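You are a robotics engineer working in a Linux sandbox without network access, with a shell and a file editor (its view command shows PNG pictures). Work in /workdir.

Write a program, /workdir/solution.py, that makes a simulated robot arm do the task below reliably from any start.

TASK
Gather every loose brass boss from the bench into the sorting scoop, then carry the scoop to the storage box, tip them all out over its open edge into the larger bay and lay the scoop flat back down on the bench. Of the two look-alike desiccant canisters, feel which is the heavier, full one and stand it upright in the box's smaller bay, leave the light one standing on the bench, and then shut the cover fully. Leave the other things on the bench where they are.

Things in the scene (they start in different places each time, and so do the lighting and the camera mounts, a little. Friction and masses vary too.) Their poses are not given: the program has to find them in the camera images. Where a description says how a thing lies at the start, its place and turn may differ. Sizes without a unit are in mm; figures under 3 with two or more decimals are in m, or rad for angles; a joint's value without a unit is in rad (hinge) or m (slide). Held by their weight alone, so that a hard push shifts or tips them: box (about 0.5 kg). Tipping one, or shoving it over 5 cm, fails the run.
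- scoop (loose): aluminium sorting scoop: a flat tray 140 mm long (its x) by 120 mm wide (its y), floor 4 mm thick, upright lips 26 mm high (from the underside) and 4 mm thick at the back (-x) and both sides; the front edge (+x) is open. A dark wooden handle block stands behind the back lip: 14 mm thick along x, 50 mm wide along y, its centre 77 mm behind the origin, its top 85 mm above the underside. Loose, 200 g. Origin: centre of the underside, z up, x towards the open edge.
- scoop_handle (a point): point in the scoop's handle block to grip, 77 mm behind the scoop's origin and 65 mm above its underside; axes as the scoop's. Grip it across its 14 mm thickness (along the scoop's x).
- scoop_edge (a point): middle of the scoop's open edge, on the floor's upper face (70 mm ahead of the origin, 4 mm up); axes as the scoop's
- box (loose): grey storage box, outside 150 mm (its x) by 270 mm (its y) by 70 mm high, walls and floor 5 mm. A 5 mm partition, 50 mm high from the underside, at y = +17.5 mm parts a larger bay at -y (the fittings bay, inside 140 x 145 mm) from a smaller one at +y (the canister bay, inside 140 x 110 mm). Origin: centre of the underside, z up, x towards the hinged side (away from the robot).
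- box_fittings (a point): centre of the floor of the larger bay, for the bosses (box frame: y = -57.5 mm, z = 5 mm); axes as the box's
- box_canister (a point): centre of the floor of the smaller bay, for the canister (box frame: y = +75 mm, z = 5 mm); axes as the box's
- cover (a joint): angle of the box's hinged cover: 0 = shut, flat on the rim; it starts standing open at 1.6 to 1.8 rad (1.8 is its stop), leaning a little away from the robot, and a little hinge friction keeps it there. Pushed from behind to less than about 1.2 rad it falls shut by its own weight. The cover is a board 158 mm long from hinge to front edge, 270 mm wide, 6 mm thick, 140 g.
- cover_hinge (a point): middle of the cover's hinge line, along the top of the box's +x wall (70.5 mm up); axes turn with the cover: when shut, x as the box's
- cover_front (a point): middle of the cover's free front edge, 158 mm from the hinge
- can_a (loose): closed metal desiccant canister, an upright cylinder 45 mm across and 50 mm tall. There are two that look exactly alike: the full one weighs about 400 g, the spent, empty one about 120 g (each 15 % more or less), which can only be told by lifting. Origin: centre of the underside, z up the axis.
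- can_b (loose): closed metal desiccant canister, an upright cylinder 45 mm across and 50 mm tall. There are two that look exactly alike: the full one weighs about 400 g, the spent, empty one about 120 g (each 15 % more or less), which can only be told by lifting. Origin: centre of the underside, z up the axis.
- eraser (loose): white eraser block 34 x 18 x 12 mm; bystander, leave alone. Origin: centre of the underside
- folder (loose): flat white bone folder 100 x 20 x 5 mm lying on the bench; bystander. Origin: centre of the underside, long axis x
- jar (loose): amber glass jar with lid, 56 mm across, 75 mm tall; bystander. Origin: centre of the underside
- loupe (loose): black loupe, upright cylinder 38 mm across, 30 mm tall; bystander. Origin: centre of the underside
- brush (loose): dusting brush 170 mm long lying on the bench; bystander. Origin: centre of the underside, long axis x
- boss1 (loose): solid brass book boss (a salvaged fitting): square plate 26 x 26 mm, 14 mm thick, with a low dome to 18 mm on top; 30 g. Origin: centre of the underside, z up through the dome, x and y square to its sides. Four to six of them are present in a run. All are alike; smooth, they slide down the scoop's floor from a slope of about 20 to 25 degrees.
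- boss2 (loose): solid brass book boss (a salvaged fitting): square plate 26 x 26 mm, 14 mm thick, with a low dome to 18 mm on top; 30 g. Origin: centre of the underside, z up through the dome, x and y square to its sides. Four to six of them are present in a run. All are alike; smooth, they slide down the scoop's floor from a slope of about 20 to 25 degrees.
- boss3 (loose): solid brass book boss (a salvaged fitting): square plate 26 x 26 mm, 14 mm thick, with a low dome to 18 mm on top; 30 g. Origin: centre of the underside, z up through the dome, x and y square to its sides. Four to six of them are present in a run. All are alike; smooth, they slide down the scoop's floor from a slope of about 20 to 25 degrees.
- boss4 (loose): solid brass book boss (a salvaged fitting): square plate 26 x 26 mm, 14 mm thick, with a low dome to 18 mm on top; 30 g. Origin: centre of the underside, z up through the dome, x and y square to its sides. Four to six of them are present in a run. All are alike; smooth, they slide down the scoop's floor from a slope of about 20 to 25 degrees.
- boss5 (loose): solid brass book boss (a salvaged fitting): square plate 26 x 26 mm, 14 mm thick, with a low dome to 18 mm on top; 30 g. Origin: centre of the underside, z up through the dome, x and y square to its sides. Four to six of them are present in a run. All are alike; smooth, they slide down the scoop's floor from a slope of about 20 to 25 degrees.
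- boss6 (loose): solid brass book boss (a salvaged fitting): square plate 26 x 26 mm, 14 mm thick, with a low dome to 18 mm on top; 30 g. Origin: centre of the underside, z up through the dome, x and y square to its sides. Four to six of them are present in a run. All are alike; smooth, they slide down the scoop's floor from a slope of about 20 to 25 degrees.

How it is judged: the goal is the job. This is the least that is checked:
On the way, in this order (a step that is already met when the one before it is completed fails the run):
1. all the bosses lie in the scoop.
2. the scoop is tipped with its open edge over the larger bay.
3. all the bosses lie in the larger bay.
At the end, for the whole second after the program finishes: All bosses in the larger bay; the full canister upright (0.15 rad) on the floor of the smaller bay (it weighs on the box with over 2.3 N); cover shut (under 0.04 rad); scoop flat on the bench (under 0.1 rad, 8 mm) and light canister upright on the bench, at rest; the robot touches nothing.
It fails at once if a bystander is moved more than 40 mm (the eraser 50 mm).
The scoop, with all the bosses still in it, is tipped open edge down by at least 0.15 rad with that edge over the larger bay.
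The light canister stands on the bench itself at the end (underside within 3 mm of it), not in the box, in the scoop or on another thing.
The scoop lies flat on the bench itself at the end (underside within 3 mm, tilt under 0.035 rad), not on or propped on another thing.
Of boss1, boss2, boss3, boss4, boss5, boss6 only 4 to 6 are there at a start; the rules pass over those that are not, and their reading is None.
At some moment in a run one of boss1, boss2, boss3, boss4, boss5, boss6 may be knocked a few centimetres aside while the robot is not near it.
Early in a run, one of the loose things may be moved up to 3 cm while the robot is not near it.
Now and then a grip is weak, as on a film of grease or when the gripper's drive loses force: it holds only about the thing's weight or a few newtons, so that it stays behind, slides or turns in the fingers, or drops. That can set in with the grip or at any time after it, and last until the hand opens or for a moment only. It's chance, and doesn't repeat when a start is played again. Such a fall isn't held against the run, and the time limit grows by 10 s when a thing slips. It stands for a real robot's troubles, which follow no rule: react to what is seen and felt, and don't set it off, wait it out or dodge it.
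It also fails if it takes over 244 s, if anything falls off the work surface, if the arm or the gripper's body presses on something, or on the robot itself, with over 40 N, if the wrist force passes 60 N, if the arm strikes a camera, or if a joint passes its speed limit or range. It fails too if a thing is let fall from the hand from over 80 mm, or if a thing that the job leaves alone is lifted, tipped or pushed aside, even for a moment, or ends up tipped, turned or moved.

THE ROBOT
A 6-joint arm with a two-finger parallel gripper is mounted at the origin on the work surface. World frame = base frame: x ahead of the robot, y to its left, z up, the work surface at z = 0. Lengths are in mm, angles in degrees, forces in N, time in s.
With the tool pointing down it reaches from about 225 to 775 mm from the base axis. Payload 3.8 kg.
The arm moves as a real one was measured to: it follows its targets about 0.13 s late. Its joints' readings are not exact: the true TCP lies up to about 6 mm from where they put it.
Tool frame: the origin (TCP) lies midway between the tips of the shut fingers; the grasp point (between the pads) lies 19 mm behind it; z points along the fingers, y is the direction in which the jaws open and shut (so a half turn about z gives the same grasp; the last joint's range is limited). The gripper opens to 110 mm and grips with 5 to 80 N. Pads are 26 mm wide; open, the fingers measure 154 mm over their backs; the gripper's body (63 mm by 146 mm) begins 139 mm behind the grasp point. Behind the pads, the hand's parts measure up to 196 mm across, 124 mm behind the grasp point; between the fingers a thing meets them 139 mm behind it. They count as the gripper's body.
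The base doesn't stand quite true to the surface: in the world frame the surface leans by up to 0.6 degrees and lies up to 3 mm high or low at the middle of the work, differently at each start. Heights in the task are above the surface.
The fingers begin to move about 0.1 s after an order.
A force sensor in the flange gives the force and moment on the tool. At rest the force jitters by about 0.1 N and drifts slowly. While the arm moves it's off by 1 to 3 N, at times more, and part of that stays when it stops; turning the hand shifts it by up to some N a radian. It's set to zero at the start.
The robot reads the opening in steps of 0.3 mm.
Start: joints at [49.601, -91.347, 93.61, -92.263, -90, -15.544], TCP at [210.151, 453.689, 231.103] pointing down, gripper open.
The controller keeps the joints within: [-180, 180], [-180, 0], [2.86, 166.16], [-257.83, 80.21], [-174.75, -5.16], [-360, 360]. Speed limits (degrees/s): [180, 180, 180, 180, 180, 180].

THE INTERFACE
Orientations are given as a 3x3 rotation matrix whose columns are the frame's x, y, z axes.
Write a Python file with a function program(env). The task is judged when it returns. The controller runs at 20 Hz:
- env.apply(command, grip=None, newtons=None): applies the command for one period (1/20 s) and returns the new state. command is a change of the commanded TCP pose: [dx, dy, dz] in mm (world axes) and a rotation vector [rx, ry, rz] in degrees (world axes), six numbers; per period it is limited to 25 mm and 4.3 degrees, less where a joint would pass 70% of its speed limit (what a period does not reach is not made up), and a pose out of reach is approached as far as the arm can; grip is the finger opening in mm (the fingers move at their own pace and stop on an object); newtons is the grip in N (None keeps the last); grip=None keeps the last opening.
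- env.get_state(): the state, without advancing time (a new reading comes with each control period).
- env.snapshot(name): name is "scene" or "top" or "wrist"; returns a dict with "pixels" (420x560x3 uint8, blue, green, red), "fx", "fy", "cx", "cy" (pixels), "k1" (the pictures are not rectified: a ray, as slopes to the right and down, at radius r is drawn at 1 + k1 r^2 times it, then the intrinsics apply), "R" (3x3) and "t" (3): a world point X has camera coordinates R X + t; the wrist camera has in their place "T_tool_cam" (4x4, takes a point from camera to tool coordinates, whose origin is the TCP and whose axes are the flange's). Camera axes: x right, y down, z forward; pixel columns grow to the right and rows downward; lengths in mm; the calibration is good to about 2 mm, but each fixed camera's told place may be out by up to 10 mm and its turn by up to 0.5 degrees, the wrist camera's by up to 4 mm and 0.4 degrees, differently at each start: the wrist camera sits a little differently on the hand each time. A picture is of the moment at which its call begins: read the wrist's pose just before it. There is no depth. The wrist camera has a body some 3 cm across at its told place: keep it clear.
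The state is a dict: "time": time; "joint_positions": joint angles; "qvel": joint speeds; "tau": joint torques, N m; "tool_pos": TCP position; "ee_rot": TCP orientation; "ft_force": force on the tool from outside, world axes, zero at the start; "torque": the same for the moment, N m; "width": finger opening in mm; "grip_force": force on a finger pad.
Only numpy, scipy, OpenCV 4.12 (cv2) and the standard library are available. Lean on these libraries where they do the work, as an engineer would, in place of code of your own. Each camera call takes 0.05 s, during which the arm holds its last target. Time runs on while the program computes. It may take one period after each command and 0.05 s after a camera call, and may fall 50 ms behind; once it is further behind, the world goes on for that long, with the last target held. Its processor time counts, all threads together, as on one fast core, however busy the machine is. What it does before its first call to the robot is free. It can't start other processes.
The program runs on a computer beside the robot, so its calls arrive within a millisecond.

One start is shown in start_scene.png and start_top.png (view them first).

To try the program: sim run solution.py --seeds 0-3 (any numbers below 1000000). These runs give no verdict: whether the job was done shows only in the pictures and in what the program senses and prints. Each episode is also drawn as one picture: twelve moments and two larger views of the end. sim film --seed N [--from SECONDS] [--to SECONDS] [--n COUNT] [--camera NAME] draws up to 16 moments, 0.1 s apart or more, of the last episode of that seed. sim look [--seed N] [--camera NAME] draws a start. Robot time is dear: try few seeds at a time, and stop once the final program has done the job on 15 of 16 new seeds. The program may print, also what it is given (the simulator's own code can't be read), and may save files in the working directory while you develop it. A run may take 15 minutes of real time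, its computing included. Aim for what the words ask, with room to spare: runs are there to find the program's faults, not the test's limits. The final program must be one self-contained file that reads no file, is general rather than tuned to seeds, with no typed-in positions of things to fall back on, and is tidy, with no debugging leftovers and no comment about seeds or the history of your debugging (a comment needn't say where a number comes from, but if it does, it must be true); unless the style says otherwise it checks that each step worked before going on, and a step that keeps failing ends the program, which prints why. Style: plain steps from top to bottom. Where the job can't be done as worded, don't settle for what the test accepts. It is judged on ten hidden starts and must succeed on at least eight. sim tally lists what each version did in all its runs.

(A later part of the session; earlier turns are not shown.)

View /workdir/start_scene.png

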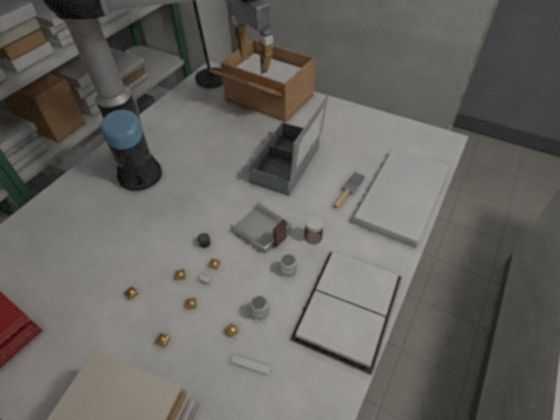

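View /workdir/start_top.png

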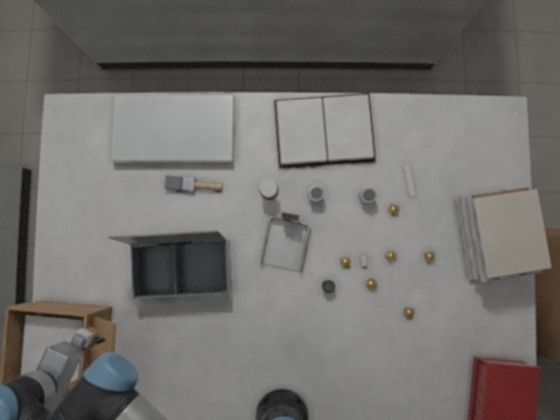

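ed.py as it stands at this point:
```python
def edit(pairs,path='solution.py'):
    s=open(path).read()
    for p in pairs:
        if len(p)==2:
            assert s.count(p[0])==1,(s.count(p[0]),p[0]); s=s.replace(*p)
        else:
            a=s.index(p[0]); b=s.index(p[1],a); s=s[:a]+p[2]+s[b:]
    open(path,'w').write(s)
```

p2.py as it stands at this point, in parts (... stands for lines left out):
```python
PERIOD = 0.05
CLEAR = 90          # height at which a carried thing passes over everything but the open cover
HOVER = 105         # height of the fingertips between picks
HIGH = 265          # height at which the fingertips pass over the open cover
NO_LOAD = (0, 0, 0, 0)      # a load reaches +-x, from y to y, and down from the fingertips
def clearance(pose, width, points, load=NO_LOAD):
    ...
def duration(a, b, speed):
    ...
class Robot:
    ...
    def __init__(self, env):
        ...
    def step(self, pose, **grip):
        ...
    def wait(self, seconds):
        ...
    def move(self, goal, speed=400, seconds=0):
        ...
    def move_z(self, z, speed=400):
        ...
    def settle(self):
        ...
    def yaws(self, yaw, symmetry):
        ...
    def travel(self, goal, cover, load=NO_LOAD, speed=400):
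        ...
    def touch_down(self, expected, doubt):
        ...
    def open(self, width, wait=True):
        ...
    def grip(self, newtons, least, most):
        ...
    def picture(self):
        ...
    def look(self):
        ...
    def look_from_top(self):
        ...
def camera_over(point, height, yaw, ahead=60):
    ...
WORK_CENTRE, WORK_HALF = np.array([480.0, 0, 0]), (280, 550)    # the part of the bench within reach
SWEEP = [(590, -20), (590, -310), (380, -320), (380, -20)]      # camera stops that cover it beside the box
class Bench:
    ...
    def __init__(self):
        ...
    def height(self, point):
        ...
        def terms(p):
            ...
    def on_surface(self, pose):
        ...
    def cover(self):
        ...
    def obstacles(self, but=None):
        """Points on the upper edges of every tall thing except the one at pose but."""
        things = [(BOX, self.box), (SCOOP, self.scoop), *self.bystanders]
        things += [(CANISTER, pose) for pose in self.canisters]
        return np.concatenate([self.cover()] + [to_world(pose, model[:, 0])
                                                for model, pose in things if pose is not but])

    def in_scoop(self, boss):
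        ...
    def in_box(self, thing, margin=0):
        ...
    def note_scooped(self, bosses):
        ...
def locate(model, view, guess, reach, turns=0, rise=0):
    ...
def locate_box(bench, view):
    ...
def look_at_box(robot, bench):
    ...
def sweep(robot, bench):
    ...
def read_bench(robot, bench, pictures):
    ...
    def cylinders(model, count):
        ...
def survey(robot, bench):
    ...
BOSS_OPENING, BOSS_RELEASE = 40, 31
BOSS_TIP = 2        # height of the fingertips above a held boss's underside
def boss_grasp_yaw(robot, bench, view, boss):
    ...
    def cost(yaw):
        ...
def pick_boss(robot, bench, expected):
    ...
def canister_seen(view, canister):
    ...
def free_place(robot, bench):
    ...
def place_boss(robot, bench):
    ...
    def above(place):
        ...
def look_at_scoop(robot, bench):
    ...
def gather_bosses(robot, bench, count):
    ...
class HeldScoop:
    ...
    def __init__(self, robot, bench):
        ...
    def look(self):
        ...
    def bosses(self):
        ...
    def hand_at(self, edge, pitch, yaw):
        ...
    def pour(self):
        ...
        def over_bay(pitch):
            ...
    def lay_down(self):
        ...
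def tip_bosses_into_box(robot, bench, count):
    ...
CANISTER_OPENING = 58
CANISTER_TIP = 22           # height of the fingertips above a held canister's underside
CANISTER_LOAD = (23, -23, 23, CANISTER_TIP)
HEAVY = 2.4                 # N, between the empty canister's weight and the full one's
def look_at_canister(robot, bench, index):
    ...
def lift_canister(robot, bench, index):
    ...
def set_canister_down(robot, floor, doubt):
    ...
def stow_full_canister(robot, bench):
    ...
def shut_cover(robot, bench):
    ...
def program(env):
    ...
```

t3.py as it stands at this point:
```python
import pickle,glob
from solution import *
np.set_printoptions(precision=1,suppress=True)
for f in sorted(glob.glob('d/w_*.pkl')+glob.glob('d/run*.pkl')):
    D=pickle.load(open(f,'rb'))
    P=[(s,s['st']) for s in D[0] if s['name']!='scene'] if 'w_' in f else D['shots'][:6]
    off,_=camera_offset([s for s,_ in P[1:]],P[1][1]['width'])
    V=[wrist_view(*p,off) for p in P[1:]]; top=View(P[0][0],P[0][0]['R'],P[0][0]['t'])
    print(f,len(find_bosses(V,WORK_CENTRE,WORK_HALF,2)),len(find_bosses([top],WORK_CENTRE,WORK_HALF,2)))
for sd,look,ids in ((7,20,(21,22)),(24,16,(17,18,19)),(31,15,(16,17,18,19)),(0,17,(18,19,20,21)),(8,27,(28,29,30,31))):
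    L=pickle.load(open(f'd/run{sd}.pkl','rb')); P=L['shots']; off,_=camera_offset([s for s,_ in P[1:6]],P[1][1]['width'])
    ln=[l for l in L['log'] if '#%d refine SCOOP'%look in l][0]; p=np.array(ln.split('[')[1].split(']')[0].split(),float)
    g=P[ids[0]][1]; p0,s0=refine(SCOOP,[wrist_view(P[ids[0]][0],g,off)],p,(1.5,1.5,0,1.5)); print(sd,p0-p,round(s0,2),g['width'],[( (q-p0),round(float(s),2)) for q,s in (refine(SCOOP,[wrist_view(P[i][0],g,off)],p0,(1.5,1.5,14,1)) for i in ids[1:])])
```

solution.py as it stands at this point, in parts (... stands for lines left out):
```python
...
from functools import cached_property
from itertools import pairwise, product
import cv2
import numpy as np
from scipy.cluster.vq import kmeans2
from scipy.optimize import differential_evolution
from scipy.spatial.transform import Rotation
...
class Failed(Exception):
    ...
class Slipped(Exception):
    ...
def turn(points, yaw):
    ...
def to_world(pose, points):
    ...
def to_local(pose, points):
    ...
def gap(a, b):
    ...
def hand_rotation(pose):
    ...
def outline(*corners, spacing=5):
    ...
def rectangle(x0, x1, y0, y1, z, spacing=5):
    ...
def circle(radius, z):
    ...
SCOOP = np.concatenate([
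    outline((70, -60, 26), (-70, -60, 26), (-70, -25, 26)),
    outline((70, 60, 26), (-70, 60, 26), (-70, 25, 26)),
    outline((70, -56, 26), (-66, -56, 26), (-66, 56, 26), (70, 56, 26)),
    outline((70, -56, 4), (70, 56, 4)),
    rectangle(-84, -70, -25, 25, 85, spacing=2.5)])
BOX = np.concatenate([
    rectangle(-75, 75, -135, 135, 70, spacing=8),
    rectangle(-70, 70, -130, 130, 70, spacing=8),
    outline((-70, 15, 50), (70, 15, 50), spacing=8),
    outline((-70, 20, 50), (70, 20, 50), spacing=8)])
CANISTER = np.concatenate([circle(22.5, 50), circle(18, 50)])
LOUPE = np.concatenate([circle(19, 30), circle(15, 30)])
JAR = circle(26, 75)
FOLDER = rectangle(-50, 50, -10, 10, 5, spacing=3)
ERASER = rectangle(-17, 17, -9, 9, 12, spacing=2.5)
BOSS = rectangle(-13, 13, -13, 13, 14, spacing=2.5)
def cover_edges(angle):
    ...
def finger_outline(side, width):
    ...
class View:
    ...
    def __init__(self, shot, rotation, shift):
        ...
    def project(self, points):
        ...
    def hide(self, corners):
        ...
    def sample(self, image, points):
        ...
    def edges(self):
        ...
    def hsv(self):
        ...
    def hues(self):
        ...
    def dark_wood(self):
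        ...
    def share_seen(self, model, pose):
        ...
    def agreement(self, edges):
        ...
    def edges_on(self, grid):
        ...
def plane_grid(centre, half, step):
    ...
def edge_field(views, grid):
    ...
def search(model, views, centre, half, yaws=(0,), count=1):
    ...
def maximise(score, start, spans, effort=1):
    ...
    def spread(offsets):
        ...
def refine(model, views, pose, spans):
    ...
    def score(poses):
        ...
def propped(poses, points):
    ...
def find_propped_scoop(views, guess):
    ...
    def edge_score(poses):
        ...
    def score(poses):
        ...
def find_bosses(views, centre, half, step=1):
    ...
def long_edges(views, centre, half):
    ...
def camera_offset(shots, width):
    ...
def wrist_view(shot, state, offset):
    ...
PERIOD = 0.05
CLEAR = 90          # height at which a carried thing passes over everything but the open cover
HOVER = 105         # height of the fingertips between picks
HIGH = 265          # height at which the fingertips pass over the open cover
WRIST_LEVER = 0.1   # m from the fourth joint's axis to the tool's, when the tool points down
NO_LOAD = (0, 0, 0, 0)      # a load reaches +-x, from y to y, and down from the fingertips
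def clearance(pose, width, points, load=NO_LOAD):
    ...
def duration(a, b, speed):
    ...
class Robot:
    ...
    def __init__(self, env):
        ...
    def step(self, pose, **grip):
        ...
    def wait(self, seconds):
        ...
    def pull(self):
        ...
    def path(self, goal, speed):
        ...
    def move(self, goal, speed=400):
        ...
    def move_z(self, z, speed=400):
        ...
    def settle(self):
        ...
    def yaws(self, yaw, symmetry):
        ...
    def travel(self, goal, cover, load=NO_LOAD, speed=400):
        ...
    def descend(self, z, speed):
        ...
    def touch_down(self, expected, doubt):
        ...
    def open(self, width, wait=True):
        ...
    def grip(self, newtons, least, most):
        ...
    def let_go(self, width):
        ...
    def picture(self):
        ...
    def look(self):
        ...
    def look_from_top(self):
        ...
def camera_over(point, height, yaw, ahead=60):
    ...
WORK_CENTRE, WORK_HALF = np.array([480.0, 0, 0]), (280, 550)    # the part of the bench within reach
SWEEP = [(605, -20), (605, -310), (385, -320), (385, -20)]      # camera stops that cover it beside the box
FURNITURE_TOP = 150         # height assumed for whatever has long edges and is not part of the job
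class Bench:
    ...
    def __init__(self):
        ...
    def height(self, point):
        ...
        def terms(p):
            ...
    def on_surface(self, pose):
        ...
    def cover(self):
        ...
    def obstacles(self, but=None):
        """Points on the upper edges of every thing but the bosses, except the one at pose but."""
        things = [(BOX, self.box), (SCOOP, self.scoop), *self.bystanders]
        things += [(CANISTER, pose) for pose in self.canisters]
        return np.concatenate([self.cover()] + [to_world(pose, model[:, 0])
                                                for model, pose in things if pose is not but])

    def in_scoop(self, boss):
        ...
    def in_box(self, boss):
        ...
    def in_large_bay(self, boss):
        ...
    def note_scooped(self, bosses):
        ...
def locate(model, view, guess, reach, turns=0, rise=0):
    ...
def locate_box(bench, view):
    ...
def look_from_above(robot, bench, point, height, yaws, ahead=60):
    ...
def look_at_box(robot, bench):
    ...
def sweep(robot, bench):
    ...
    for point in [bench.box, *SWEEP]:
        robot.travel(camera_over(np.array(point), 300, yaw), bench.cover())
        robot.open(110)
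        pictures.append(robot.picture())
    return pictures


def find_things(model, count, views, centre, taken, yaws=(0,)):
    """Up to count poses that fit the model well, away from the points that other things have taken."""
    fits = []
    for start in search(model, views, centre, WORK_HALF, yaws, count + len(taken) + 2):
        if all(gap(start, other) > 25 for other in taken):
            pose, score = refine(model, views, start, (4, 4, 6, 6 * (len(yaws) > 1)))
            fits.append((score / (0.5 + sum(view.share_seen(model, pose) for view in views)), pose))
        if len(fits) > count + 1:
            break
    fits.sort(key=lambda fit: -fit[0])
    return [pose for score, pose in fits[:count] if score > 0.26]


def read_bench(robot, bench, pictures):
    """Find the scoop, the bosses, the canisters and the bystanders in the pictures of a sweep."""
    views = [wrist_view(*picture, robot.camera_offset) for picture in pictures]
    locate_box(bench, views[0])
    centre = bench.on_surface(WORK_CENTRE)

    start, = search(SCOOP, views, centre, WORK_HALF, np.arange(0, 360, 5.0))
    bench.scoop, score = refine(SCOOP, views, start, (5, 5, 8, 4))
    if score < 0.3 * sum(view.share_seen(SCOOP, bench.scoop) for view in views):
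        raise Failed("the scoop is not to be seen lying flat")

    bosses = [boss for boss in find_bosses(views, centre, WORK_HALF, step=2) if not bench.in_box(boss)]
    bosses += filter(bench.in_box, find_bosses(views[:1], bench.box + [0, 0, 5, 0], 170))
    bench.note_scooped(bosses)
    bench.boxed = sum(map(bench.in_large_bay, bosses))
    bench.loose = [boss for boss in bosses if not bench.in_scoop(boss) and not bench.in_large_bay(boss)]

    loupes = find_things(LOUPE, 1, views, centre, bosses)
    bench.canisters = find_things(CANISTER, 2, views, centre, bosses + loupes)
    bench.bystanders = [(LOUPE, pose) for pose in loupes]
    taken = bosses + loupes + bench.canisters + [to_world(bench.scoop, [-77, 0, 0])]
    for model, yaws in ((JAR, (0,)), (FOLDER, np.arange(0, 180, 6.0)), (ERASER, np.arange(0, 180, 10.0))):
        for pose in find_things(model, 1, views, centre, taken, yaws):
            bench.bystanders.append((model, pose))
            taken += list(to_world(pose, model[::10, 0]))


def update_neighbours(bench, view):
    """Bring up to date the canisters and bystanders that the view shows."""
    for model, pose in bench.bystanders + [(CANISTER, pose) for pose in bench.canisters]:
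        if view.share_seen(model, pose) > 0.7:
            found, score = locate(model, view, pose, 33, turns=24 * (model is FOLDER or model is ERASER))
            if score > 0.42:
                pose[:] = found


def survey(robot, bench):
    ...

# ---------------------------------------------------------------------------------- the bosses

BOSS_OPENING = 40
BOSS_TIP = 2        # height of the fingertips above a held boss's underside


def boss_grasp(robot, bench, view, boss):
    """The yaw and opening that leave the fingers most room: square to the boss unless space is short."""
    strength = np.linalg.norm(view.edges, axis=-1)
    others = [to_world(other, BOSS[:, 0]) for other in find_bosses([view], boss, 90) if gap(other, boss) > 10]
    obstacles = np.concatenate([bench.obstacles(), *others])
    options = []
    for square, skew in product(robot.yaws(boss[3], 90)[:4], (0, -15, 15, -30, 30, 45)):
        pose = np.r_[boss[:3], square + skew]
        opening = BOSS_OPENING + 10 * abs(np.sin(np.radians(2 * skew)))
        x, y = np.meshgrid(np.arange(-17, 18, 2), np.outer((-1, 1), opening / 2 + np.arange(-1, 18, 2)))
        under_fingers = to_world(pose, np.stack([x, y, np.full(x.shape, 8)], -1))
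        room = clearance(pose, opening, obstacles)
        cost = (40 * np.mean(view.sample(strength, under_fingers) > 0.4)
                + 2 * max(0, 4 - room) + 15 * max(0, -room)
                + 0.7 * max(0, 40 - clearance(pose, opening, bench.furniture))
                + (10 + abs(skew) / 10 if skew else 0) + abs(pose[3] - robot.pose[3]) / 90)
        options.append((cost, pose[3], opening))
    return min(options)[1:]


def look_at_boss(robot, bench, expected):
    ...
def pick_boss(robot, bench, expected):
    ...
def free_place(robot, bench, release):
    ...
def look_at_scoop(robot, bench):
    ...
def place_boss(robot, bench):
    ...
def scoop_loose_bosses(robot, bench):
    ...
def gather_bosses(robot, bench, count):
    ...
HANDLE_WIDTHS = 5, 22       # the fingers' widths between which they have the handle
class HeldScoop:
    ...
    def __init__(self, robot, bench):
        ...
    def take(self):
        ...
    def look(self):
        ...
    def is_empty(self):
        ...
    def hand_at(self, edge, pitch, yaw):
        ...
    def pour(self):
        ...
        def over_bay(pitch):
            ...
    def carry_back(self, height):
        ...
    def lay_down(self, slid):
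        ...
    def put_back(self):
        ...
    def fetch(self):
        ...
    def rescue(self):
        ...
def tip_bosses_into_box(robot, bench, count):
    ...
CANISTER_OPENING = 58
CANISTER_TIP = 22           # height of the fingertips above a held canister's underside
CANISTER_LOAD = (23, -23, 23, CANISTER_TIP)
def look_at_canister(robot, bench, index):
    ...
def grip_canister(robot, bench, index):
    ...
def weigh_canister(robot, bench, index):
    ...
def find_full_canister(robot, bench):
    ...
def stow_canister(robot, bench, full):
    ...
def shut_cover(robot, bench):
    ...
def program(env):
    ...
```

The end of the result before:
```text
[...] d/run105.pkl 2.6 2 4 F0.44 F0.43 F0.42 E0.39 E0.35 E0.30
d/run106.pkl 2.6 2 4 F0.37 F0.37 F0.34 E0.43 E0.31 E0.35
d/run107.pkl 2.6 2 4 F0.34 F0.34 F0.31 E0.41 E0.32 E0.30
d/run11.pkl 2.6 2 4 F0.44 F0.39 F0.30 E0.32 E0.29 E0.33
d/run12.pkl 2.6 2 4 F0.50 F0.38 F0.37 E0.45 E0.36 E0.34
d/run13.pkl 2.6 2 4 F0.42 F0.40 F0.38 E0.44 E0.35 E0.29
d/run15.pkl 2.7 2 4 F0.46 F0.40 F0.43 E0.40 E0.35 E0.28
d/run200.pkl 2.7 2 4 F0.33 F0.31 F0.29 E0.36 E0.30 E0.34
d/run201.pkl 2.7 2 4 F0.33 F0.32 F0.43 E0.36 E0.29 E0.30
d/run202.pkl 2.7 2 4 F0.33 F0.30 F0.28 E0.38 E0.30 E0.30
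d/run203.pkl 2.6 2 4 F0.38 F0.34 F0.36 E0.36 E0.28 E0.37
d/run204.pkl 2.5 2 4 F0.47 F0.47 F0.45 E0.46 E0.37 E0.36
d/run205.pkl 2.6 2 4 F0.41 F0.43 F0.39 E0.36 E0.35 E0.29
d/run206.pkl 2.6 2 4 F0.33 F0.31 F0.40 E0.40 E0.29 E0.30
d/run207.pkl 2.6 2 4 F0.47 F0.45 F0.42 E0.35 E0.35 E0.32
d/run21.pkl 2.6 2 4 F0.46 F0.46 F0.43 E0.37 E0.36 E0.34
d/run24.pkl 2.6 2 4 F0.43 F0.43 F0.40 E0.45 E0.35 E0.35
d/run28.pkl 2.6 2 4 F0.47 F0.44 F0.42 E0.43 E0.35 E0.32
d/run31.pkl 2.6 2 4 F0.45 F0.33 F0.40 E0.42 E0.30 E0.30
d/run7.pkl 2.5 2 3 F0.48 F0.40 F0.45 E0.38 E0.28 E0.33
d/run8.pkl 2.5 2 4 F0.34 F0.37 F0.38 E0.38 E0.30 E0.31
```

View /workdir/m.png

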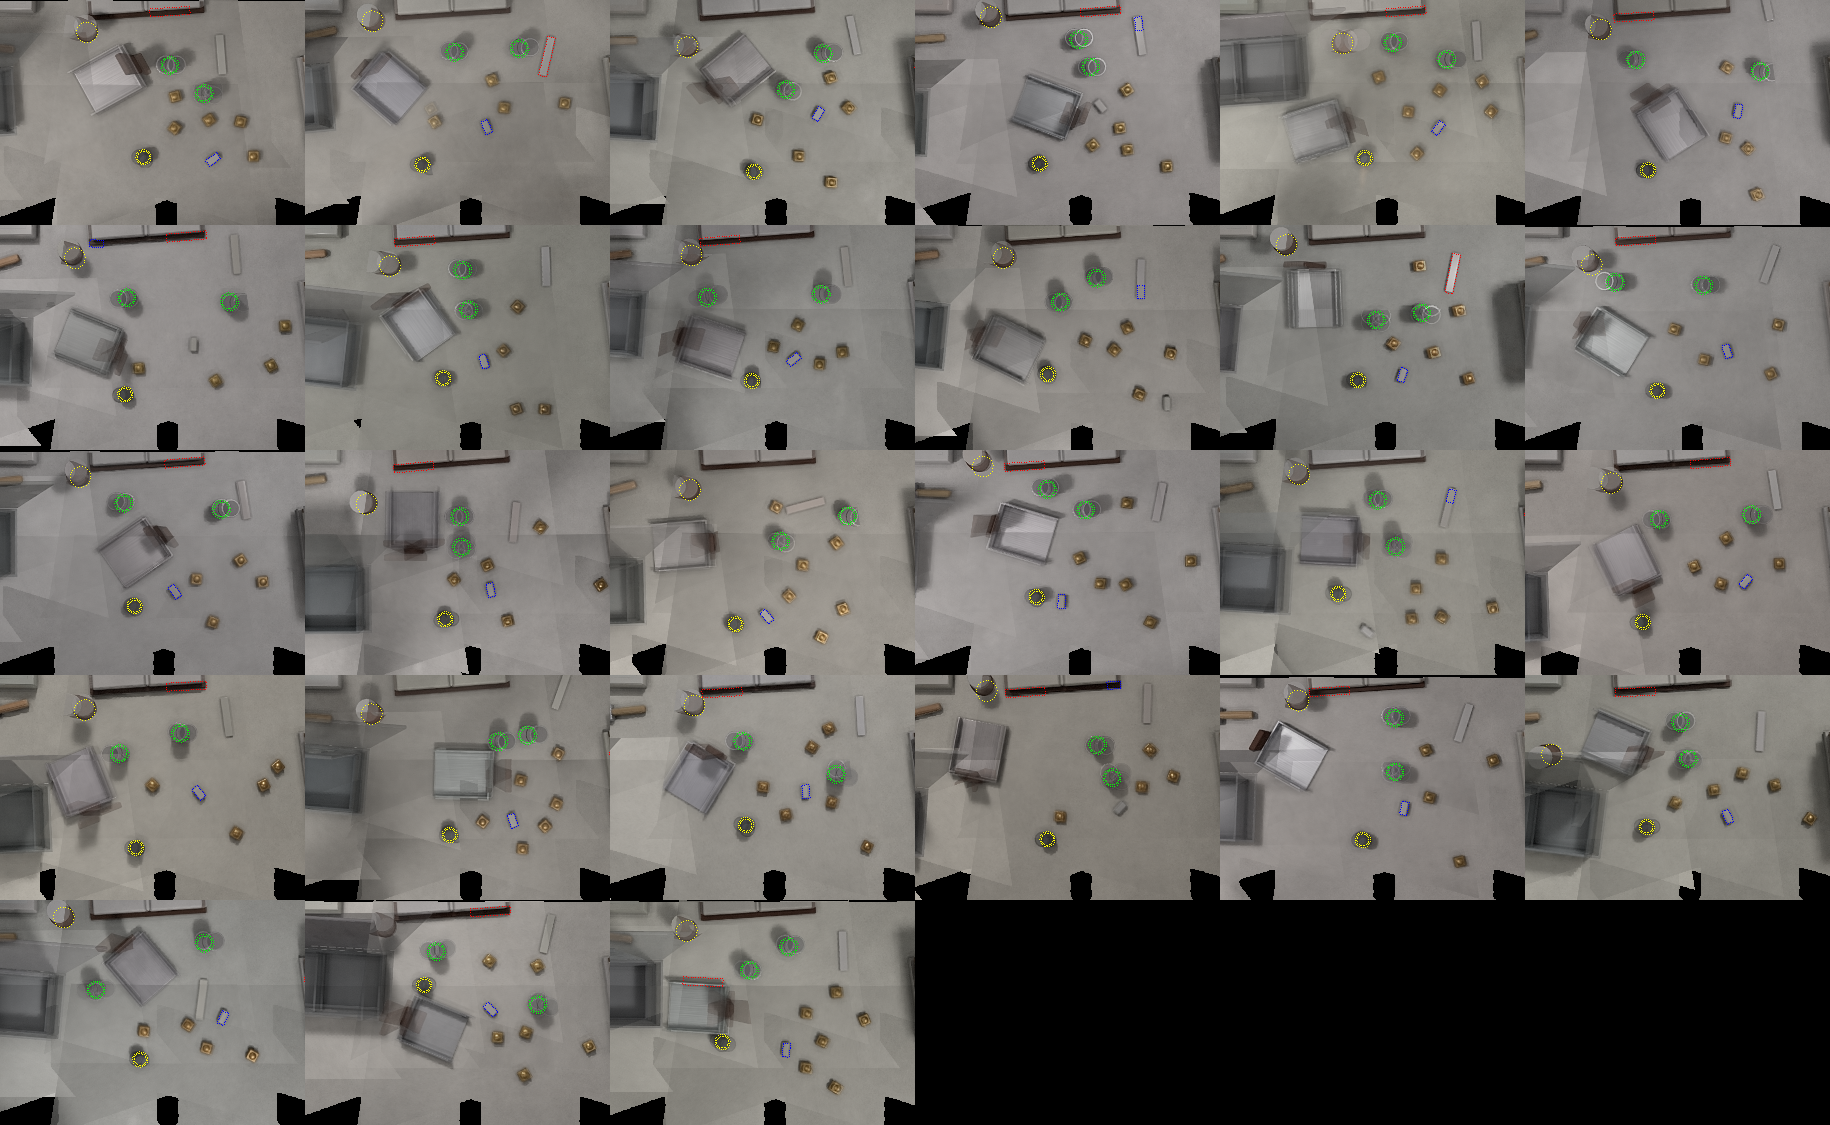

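```bash
cd /workdir; python3 - <<'E'
from ed import edit
edit([
('def find_things','def read_bench','''def find_cylinders(model, count, views, centre, taken):
    """Up to count poses that fit the model well and are not taken by another thing."""
    fits = []
    for start in search(model, views, centre, WORK_HALF, count=count + 3):
        if all(gap(start, other) > 35 for other in taken):
            pose, score = refine(model, views, start, (4, 4, 6, 0))
            fits.append((score / (0.5 + sum(view.share_seen(model, pose) for view in views)), pose))
    fits.sort(key=lambda fit: -fit[0])
    return [pose for score, pose in fits[:count] if score > 0.26]


'''),
('''    loupes = find_things''','def update_neighbours','''    loupes = find_cylinders(LOUPE, 1, views, centre, [])
    bench.canisters = find_cylinders(CANISTER, 2, views, centre, loupes)
    jars = find_cylinders(JAR, 1, views, centre, loupes + bench.canisters)
    bench.bystanders = [(LOUPE, pose) for pose in loupes] + [(JAR, pose) for pose in jars]


'''),
("def update_neighbours(bench, view):\n    \"\"\"Bring up to date the canisters and bystanders","def update_neighbours(bench, view):\n    \"\"\"Bring up to date the canisters and tall bystanders"),
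("locate(model, view, pose, 33, turns=24 * (model is FOLDER or model is ERASER))","locate(model, view, pose, 33)"),
("the canisters and the bystanders in","the canisters and the tall bystanders in"),
("upper edges of every thing but the bosses, except","upper edges of every tall thing except"),
('def boss_grasp(','''def low_neighbours(view, boss):
    """Outlines of the other bosses, the folder and the eraser where the view shows them near a boss."""
    outlines = [to_world(other, BOSS[:, 0]) for other in find_bosses([view], boss, 90) if gap(other, boss) > 10]
    for model, reach in ((FOLDER, 90), (ERASER, 57)):
        for start in search(model, [view], boss, reach, np.arange(0, 180, 6.0), count=3):
            pose, score = refine(model, [view], start, (3, 3, 0, 5))
            points = to_world(pose, model[:, 0])
            if score > 0.3 and gap(pose, boss) > 18 and gap(points.T, boss).min() > 12:
                outlines.append(points)
    return outlines


def boss_grasp('''),
('''    others = [to_world(other''','''    options = []''','''    obstacles = np.concatenate([bench.obstacles(), *low_neighbours(view, boss)])
'''),
])
E
cat > t9.py <<'E'
import pickle,glob,show,time,solution,types
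from solution import *
ims=[];n=0;T=0
for f in sorted(glob.glob('d/run*.pkl')):
    L=pickle.load(open(f,'rb')); P=L['shots']
    off,_=camera_offset([s for s,_ in P[1:6]],P[1][1]['width'])
    for l in L['log']:
        if 'refine BOSS' not in l: continue
        k=int(l.split('#')[1].split()[0]); b=np.array(l.split('[')[1].split(']')[0].split(),float); v=wrist_view(*P[k],off); n+=1
        t=time.process_time(); O=low_neighbours(v,b); T+=time.process_time()-t
        g=plane_grid(b+[0,0,8,0],75,1); im=v.sample(v.shot['pixels'],g).copy()
        for o in O:
            for q in o: cv2.circle(im,(int(q[0]-b[0]+75.5),int(q[1]-b[1]+75.5)),0,(0,0,255),-1)
        ims.append(im)
print(n,T/n); show.sheet(ims,'m.png',13)
E
python3 t9.py
```

View /workdir/m.png

```text
130 0.12423230049999999
```

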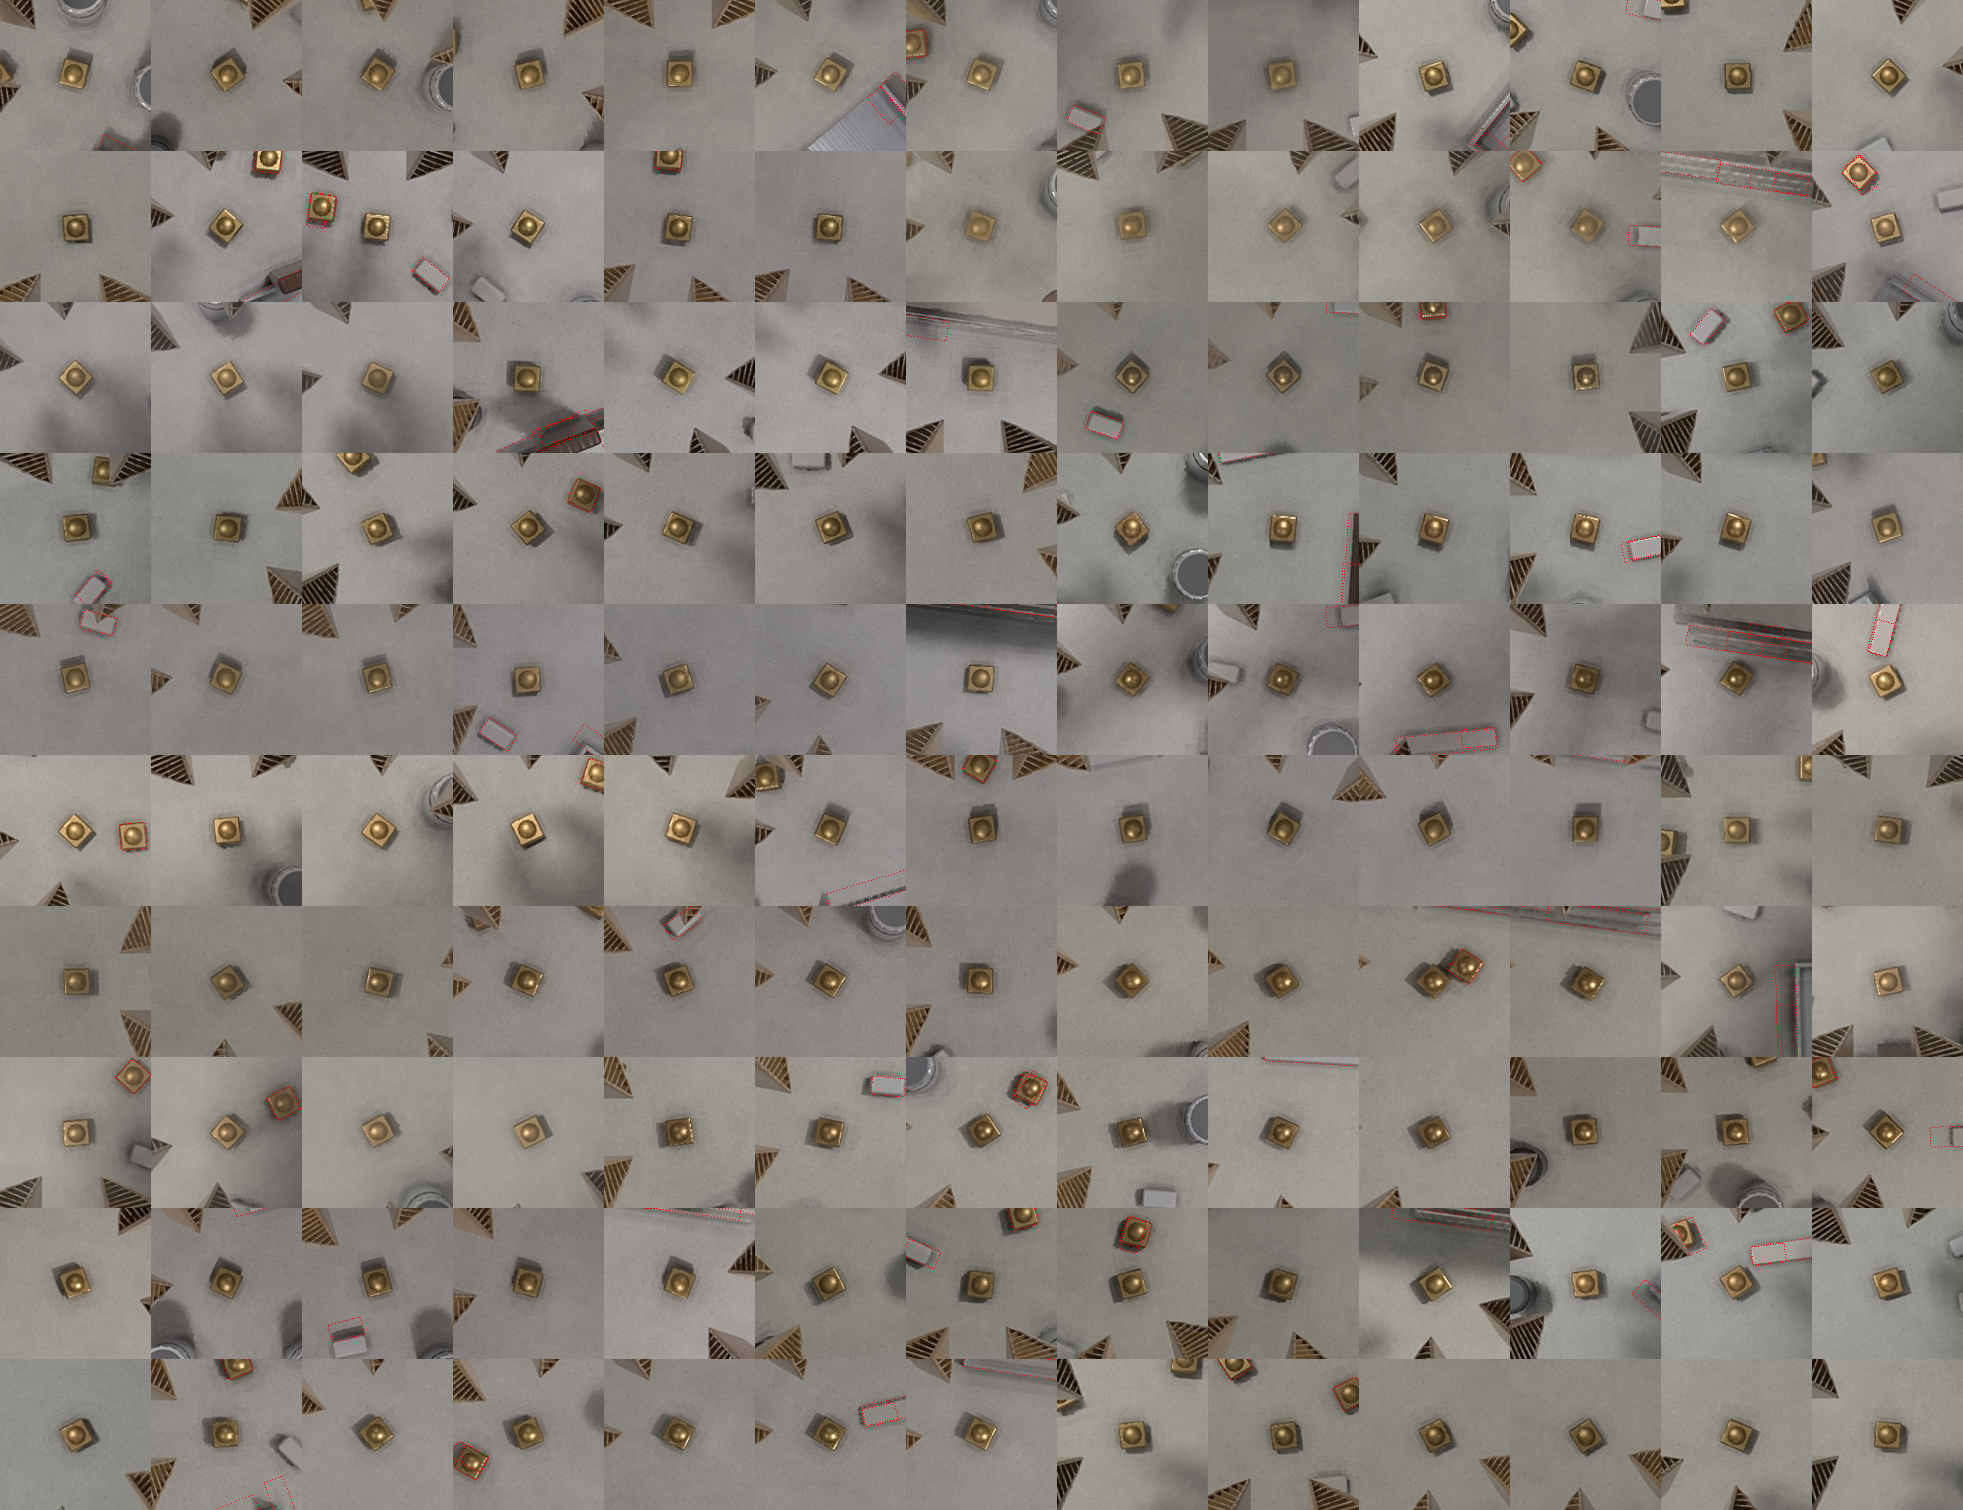

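```bash
cd /workdir; python3 - <<'E'
import ast,re
s=open('solution.py').read(); t=ast.parse(s)
names=[n.name for n in ast.walk(t) if isinstance(n,(ast.FunctionDef,ast.ClassDef))]+re.findall(r'^([A-Z_]+)\b',s,re.M)+['pairwise','product','kmeans2']
print([n for n in names if len(re.findall(r'\b%s\b'%n,s))<2], max(map(len,s.split('\n'))))
E
sim run solution.py --seeds 300-307 | grep -v -E "printed|drawn"
```

```text
[] 117
seed 300: ran (137.24 s, 3.94 s of it while the program computed)
  peaks (forces smoothed over 0.04 s; joint_speed as a share of its limit): {'wrist_N': 12.72, 'joint_speed': 0.5}
    a canister slipped while being weighed: it slid in the fingers
    the canisters weigh 2.1 N and 4.5 N
    done: 5 bosses and the full canister are in the box, and the cover is shut
seed 301: ran (149.72 s, 6.27 s of it while the program computed)
  peaks (forces smoothed over 0.04 s; joint_speed as a share of its limit): {'wrist_N': 15.84, 'joint_speed': 0.62}
    5 of 6 bosses can be told apart in the larger bay, and none is seen elsewhere
    the canisters weigh 1.6 N and 4.9 N
    done: 6 bosses and the full canister are in the box, and the cover is shut
seed 302: ran (144.62 s, 4.03 s of it while the program computed)
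  peaks (forces smoothed over 0.04 s; joint_speed as a share of its limit): {'wrist_N': 15.82, 'joint_speed': 0.51}
    a boss was lost: the fingers lost their hold
    a canister slipped while being weighed: it slid in the fingers
    the canisters weigh 1.6 N and 4.2 N
    done: 6 bosses and the full canister are in the box, and the cover is shut
seed 303: ran (124.97 s, 4.02 s of it while the program computed)
  peaks (forces smoothed over 0.04 s; joint_speed as a share of its limit): {'wrist_N': 13.82, 'joint_speed': 0.55}
    the canisters weigh 3.6 N and 1.3 N
    done: 5 bosses and the full canister are in the box, and the cover is shut
seed 304: ran (139.89 s, 5.99 s of it while the program computed)
  peaks (forces smoothed over 0.04 s; joint_speed as a share of its limit): {'wrist_N': 13.93, 'joint_speed': 0.62}
    5 of 5 bosses can be told apart in the larger bay, and none is seen elsewhere
    the canisters weigh 4.3 N and 1.7 N
    done: 5 bosses and the full canister are in the box, and the cover is shut
seed 305: ran (116.85 s, 3.6 s of it while the program computed)
  peaks (forces smoothed over 0.04 s; joint_speed as a share of its limit): {'wrist_N': 15.6, 'joint_speed': 0.61}
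    the canisters weigh 3.9 N and 1.4 N
    done: 4 bosses and the full canister are in the box, and the cover is shut
seed 306: ran (119.39 s, 3.44 s of it while the program computed)
  peaks (forces smoothed over 0.04 s; joint_speed as a share of its limit): {'wrist_N': 13.59, 'joint_speed': 0.57}
    the canisters weigh 4.4 N and 1.8 N
    done: 5 bosses and the full canister are in the box, and the cover is shut
seed 307: ran (135.02 s, 3.57 s of it while the program computed)
  peaks (forces smoothed over 0.04 s; joint_speed as a share of its limit): {'wrist_N': 17.92, 'joint_speed': 0.61}
    the canisters weigh 1.3 N and 4.9 N
    done: 5 bosses and the full canister are in the box, and the cover is shut
8 run
```

```bash
cd /workdir; sim run solution.py --seeds 308-315 | tee o2.txt | grep -v -E "printed|drawn"
```

```text
seed 308: ran (128.89 s, 4.04 s of it while the program computed)
  peaks (forces smoothed over 0.04 s; joint_speed as a share of its limit): {'wrist_N': 14.63, 'joint_speed': 0.62}
    the canisters weigh 4.2 N and 1.3 N
    done: 5 bosses and the full canister are in the box, and the cover is shut
seed 309: ran (114.3 s, 3.65 s of it while the program computed)
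  peaks (forces smoothed over 0.04 s; joint_speed as a share of its limit): {'wrist_N': 15.56, 'joint_speed': 0.49}
    the canisters weigh 1.4 N and 4.6 N
    done: 4 bosses and the full canister are in the box, and the cover is shut
seed 310: ran (120.77 s, 3.73 s of it while the program computed)
  peaks (forces smoothed over 0.04 s; joint_speed as a share of its limit): {'wrist_N': 13.08, 'joint_speed': 0.64}
    the canisters weigh 4.2 N and 1.4 N
    done: 4 bosses and the full canister are in the box, and the cover is shut
seed 311: ran (107.76 s, 3.61 s of it while the program computed)
  peaks (forces smoothed over 0.04 s; joint_speed as a share of its limit): {'wrist_N': 14.72, 'joint_speed': 0.53}
    the canisters weigh 4.2 N and 1.2 N
    done: 4 bosses and the full canister are in the box, and the cover is shut
seed 312: ran (111.02 s, 3.17 s of it while the program computed)
  peaks (forces smoothed over 0.04 s; joint_speed as a share of its limit): {'wrist_N': 12.89, 'joint_speed': 0.59}
    the canisters weigh 4.4 N and 1.6 N
    done: 4 bosses and the full canister are in the box, and the cover is shut
seed 313: ran (119.07 s, 3.73 s of it while the program computed)
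  peaks (forces smoothed over 0.04 s; joint_speed as a share of its limit): {'wrist_N': 15.92, 'joint_speed': 0.63}
    the canisters weigh 1.2 N and 3.5 N
    done: 5 bosses and the full canister are in the box, and the cover is shut
seed 314: ran (145.43 s, 5.88 s of it while the program computed)
  peaks (forces smoothed over 0.04 s; joint_speed as a share of its limit): {'wrist_N': 15.3, 'joint_speed': 0.58}
    a canister slipped while being weighed: it slid in the fingers
    the canisters weigh 4.5 N and 1.3 N
    done: 5 bosses and the full canister are in the box, and the cover is shut
seed 315: ran (123.73 s, 5.53 s of it while the program computed)
  peaks (forces smoothed over 0.04 s; joint_speed as a share of its limit): {'wrist_N': 11.56, 'joint_speed': 0.44}
    3 of 4 bosses can be told apart in the larger bay, and none is seen elsewhere
    the canisters weigh 4.2 N and 1.4 N
    done: 4 bosses and the full canister are in the box, and the cover is shut
8 run
```

```bash
cd /workdir; cat > ver.py <<'E'
import subprocess,cv2,glob,os,numpy as np,show
T=dict(zip(range(300,316),[137.24,149.72,144.62,124.97,139.89,116.85,119.39,135.02,128.89,114.3,120.77,107.76,111.02,119.07,145.43,123.73]))
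run=lambda *a:cv2.imread(subprocess.run(['sim',*map(str,a)],capture_output=True,text=True).stdout.split()[-1])
A=[];B=[]
for s,t in T.items():
    w=run('film','--seed',s,'--from',t-6.4,'--to',t-6.1,'--n',2,'--camera','wrist')
    w=w[:w.shape[0],:w.shape[0]*4//3]; h=w.shape[0]; w=cv2.resize(w[int(.1*h):int(.6*h),int(.3*h):int(1.1*h)],(320,200))
    F=cv2.imread(max(glob.glob(f'pics/film_*_{s}.png'),key=os.path.getmtime))
    e=cv2.resize(F[675:,:600][30:280,100:500],(160,100)); e=np.vstack([e,np.zeros_like(e)]); cv2.putText(e,str(s),(5,150),0,.8,(0,255,255),2)
    A.append(np.hstack([w,e]))
    a=run('look','--seed',s,'--camera','top'); b=cv2.resize(F[675:,600:],(560,420))
    c=np.hstack([a[130:340,220:460],b[130:340,220:460]]); cv2.putText(c,str(s),(5,200),0,.6,(0,255,255),2); B.append(c)
show.sheet(A,'m.png',4); show.sheet(B,'m2.png',4)
E
python3 ver.py; sim tally solution.py | tail -12
```

View /workdir/m.png

View /workdir/m2.png

```text
version 3, e3.py: 10 runs, on seeds 0,10,12-13,15,18,21,24,26,28; peak wrist force 1 N, highest fall 0 mm, largest shift of a thing to be left alone 0 mm
version 4, dev.py: 1 runs, on seeds 0; peak wrist force 32 N, highest fall 0 mm, largest shift of a thing to be left alone 0 mm
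version 5, dev.py: 7 runs, on seeds 0,7-8,11,21,24,31; peak wrist force 63 N, highest fall 34 mm, largest shift of a thing to be left alone 0 mm
version 6, dev.py: 4 runs, on seeds 13,15,21,31; peak wrist force 14 N, highest fall 35 mm, largest shift of a thing to be left alone 0 mm
version 7, dev.py: 4 runs, on seeds 13,15,21,31; peak wrist force 14 N, highest fall 74 mm, largest shift of a thing to be left alone 0 mm
version 8, dev.py: 8 runs, on seeds 100-107; peak wrist force 55 N, highest fall 35 mm, largest shift of a thing to be left alone 0 mm
version 9, dev.py: 3 runs, on seeds 12,28,103; peak wrist force 15 N, highest fall 48 mm, largest shift of a thing to be left alone 0 mm
version 10, dev.py: 2 runs, on seeds 21,31; peak wrist force 14 N, highest fall 53 mm, largest shift of a thing to be left alone 0 mm
version 11, dev.py: 1 runs, on seeds 31; peak wrist force 12 N, highest fall 66 mm, largest shift of a thing to be left alone 0 mm
version 12, dev.py: 8 runs, on seeds 200-207; peak wrist force 28 N, highest fall 28 mm, largest shift of a thing to be left alone 0 mm
version 13, dev.py: 2 runs, on seeds 201,205; peak wrist force 16 N, highest fall 30 mm, largest shift of a thing to be left alone 0 mm
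version 14, solution.py as it stands: 16 runs, on seeds 300-315; peak wrist force 18 N, highest fall 41 mm, largest shift of a thing to be left alone 0 mm
```

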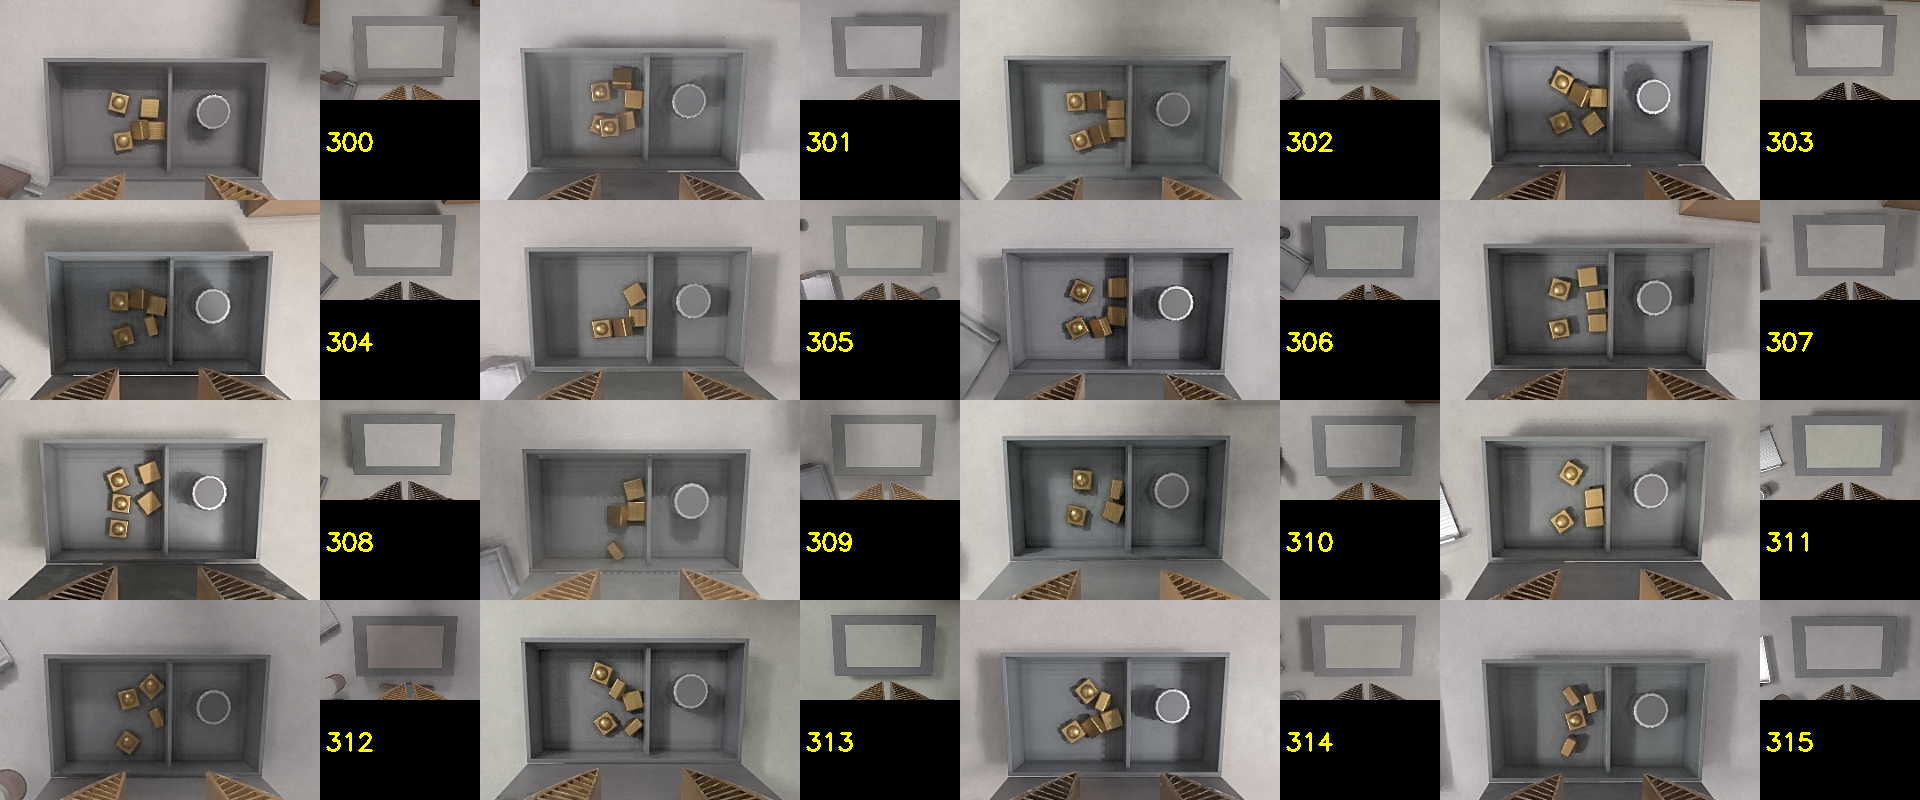

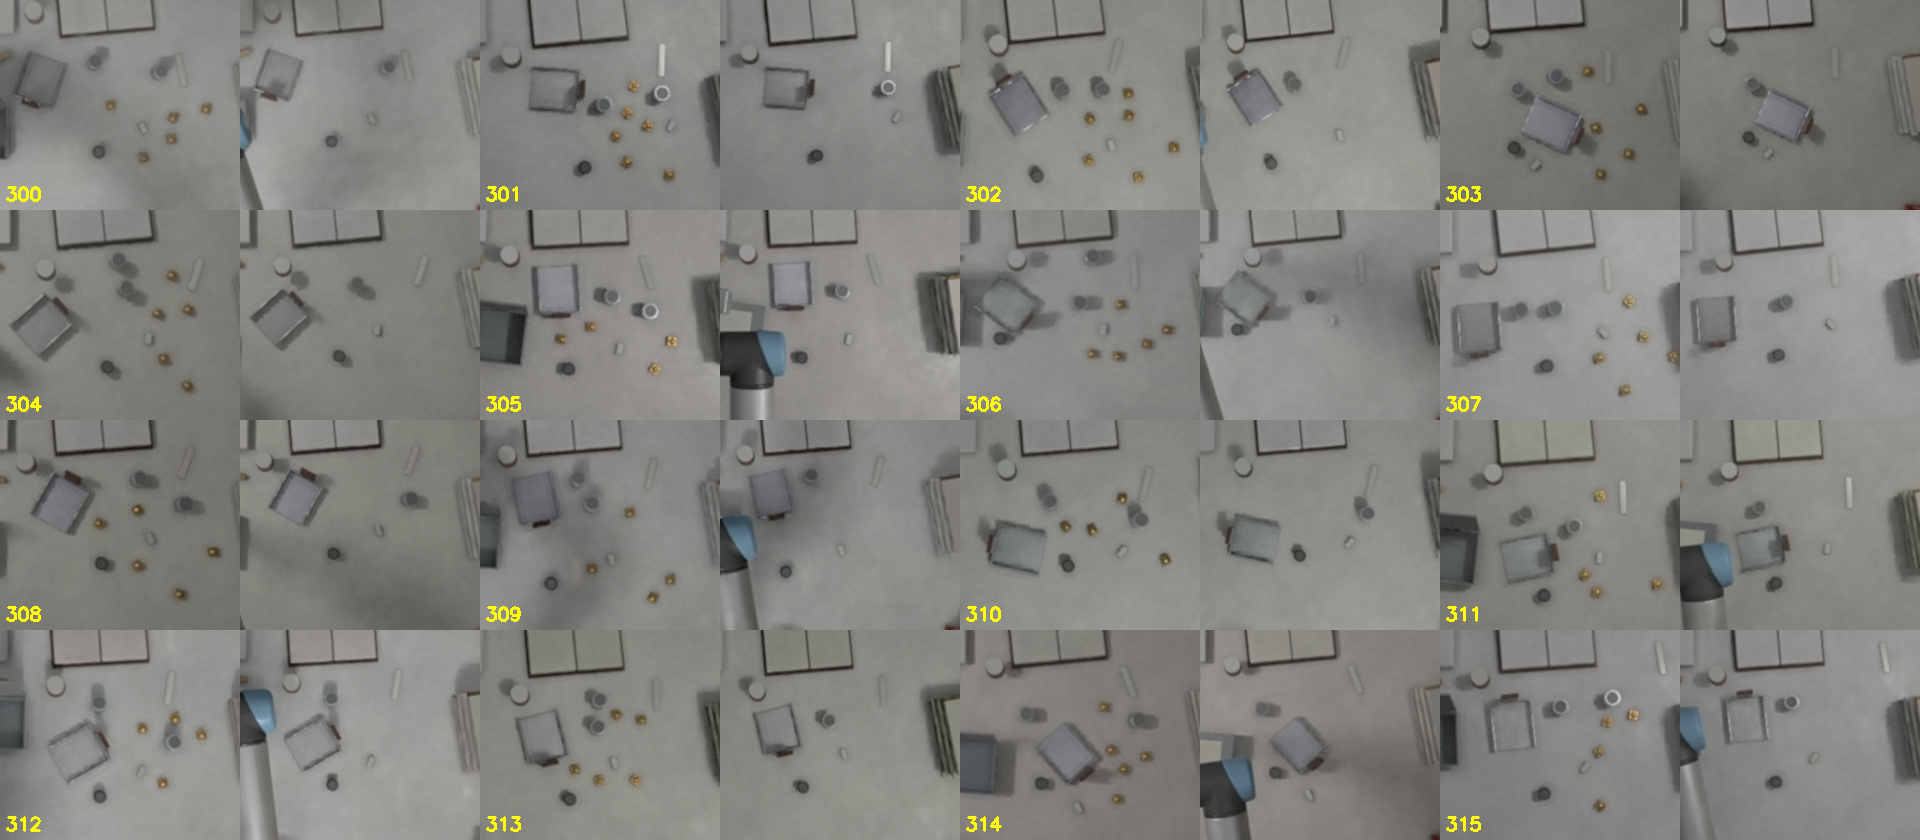

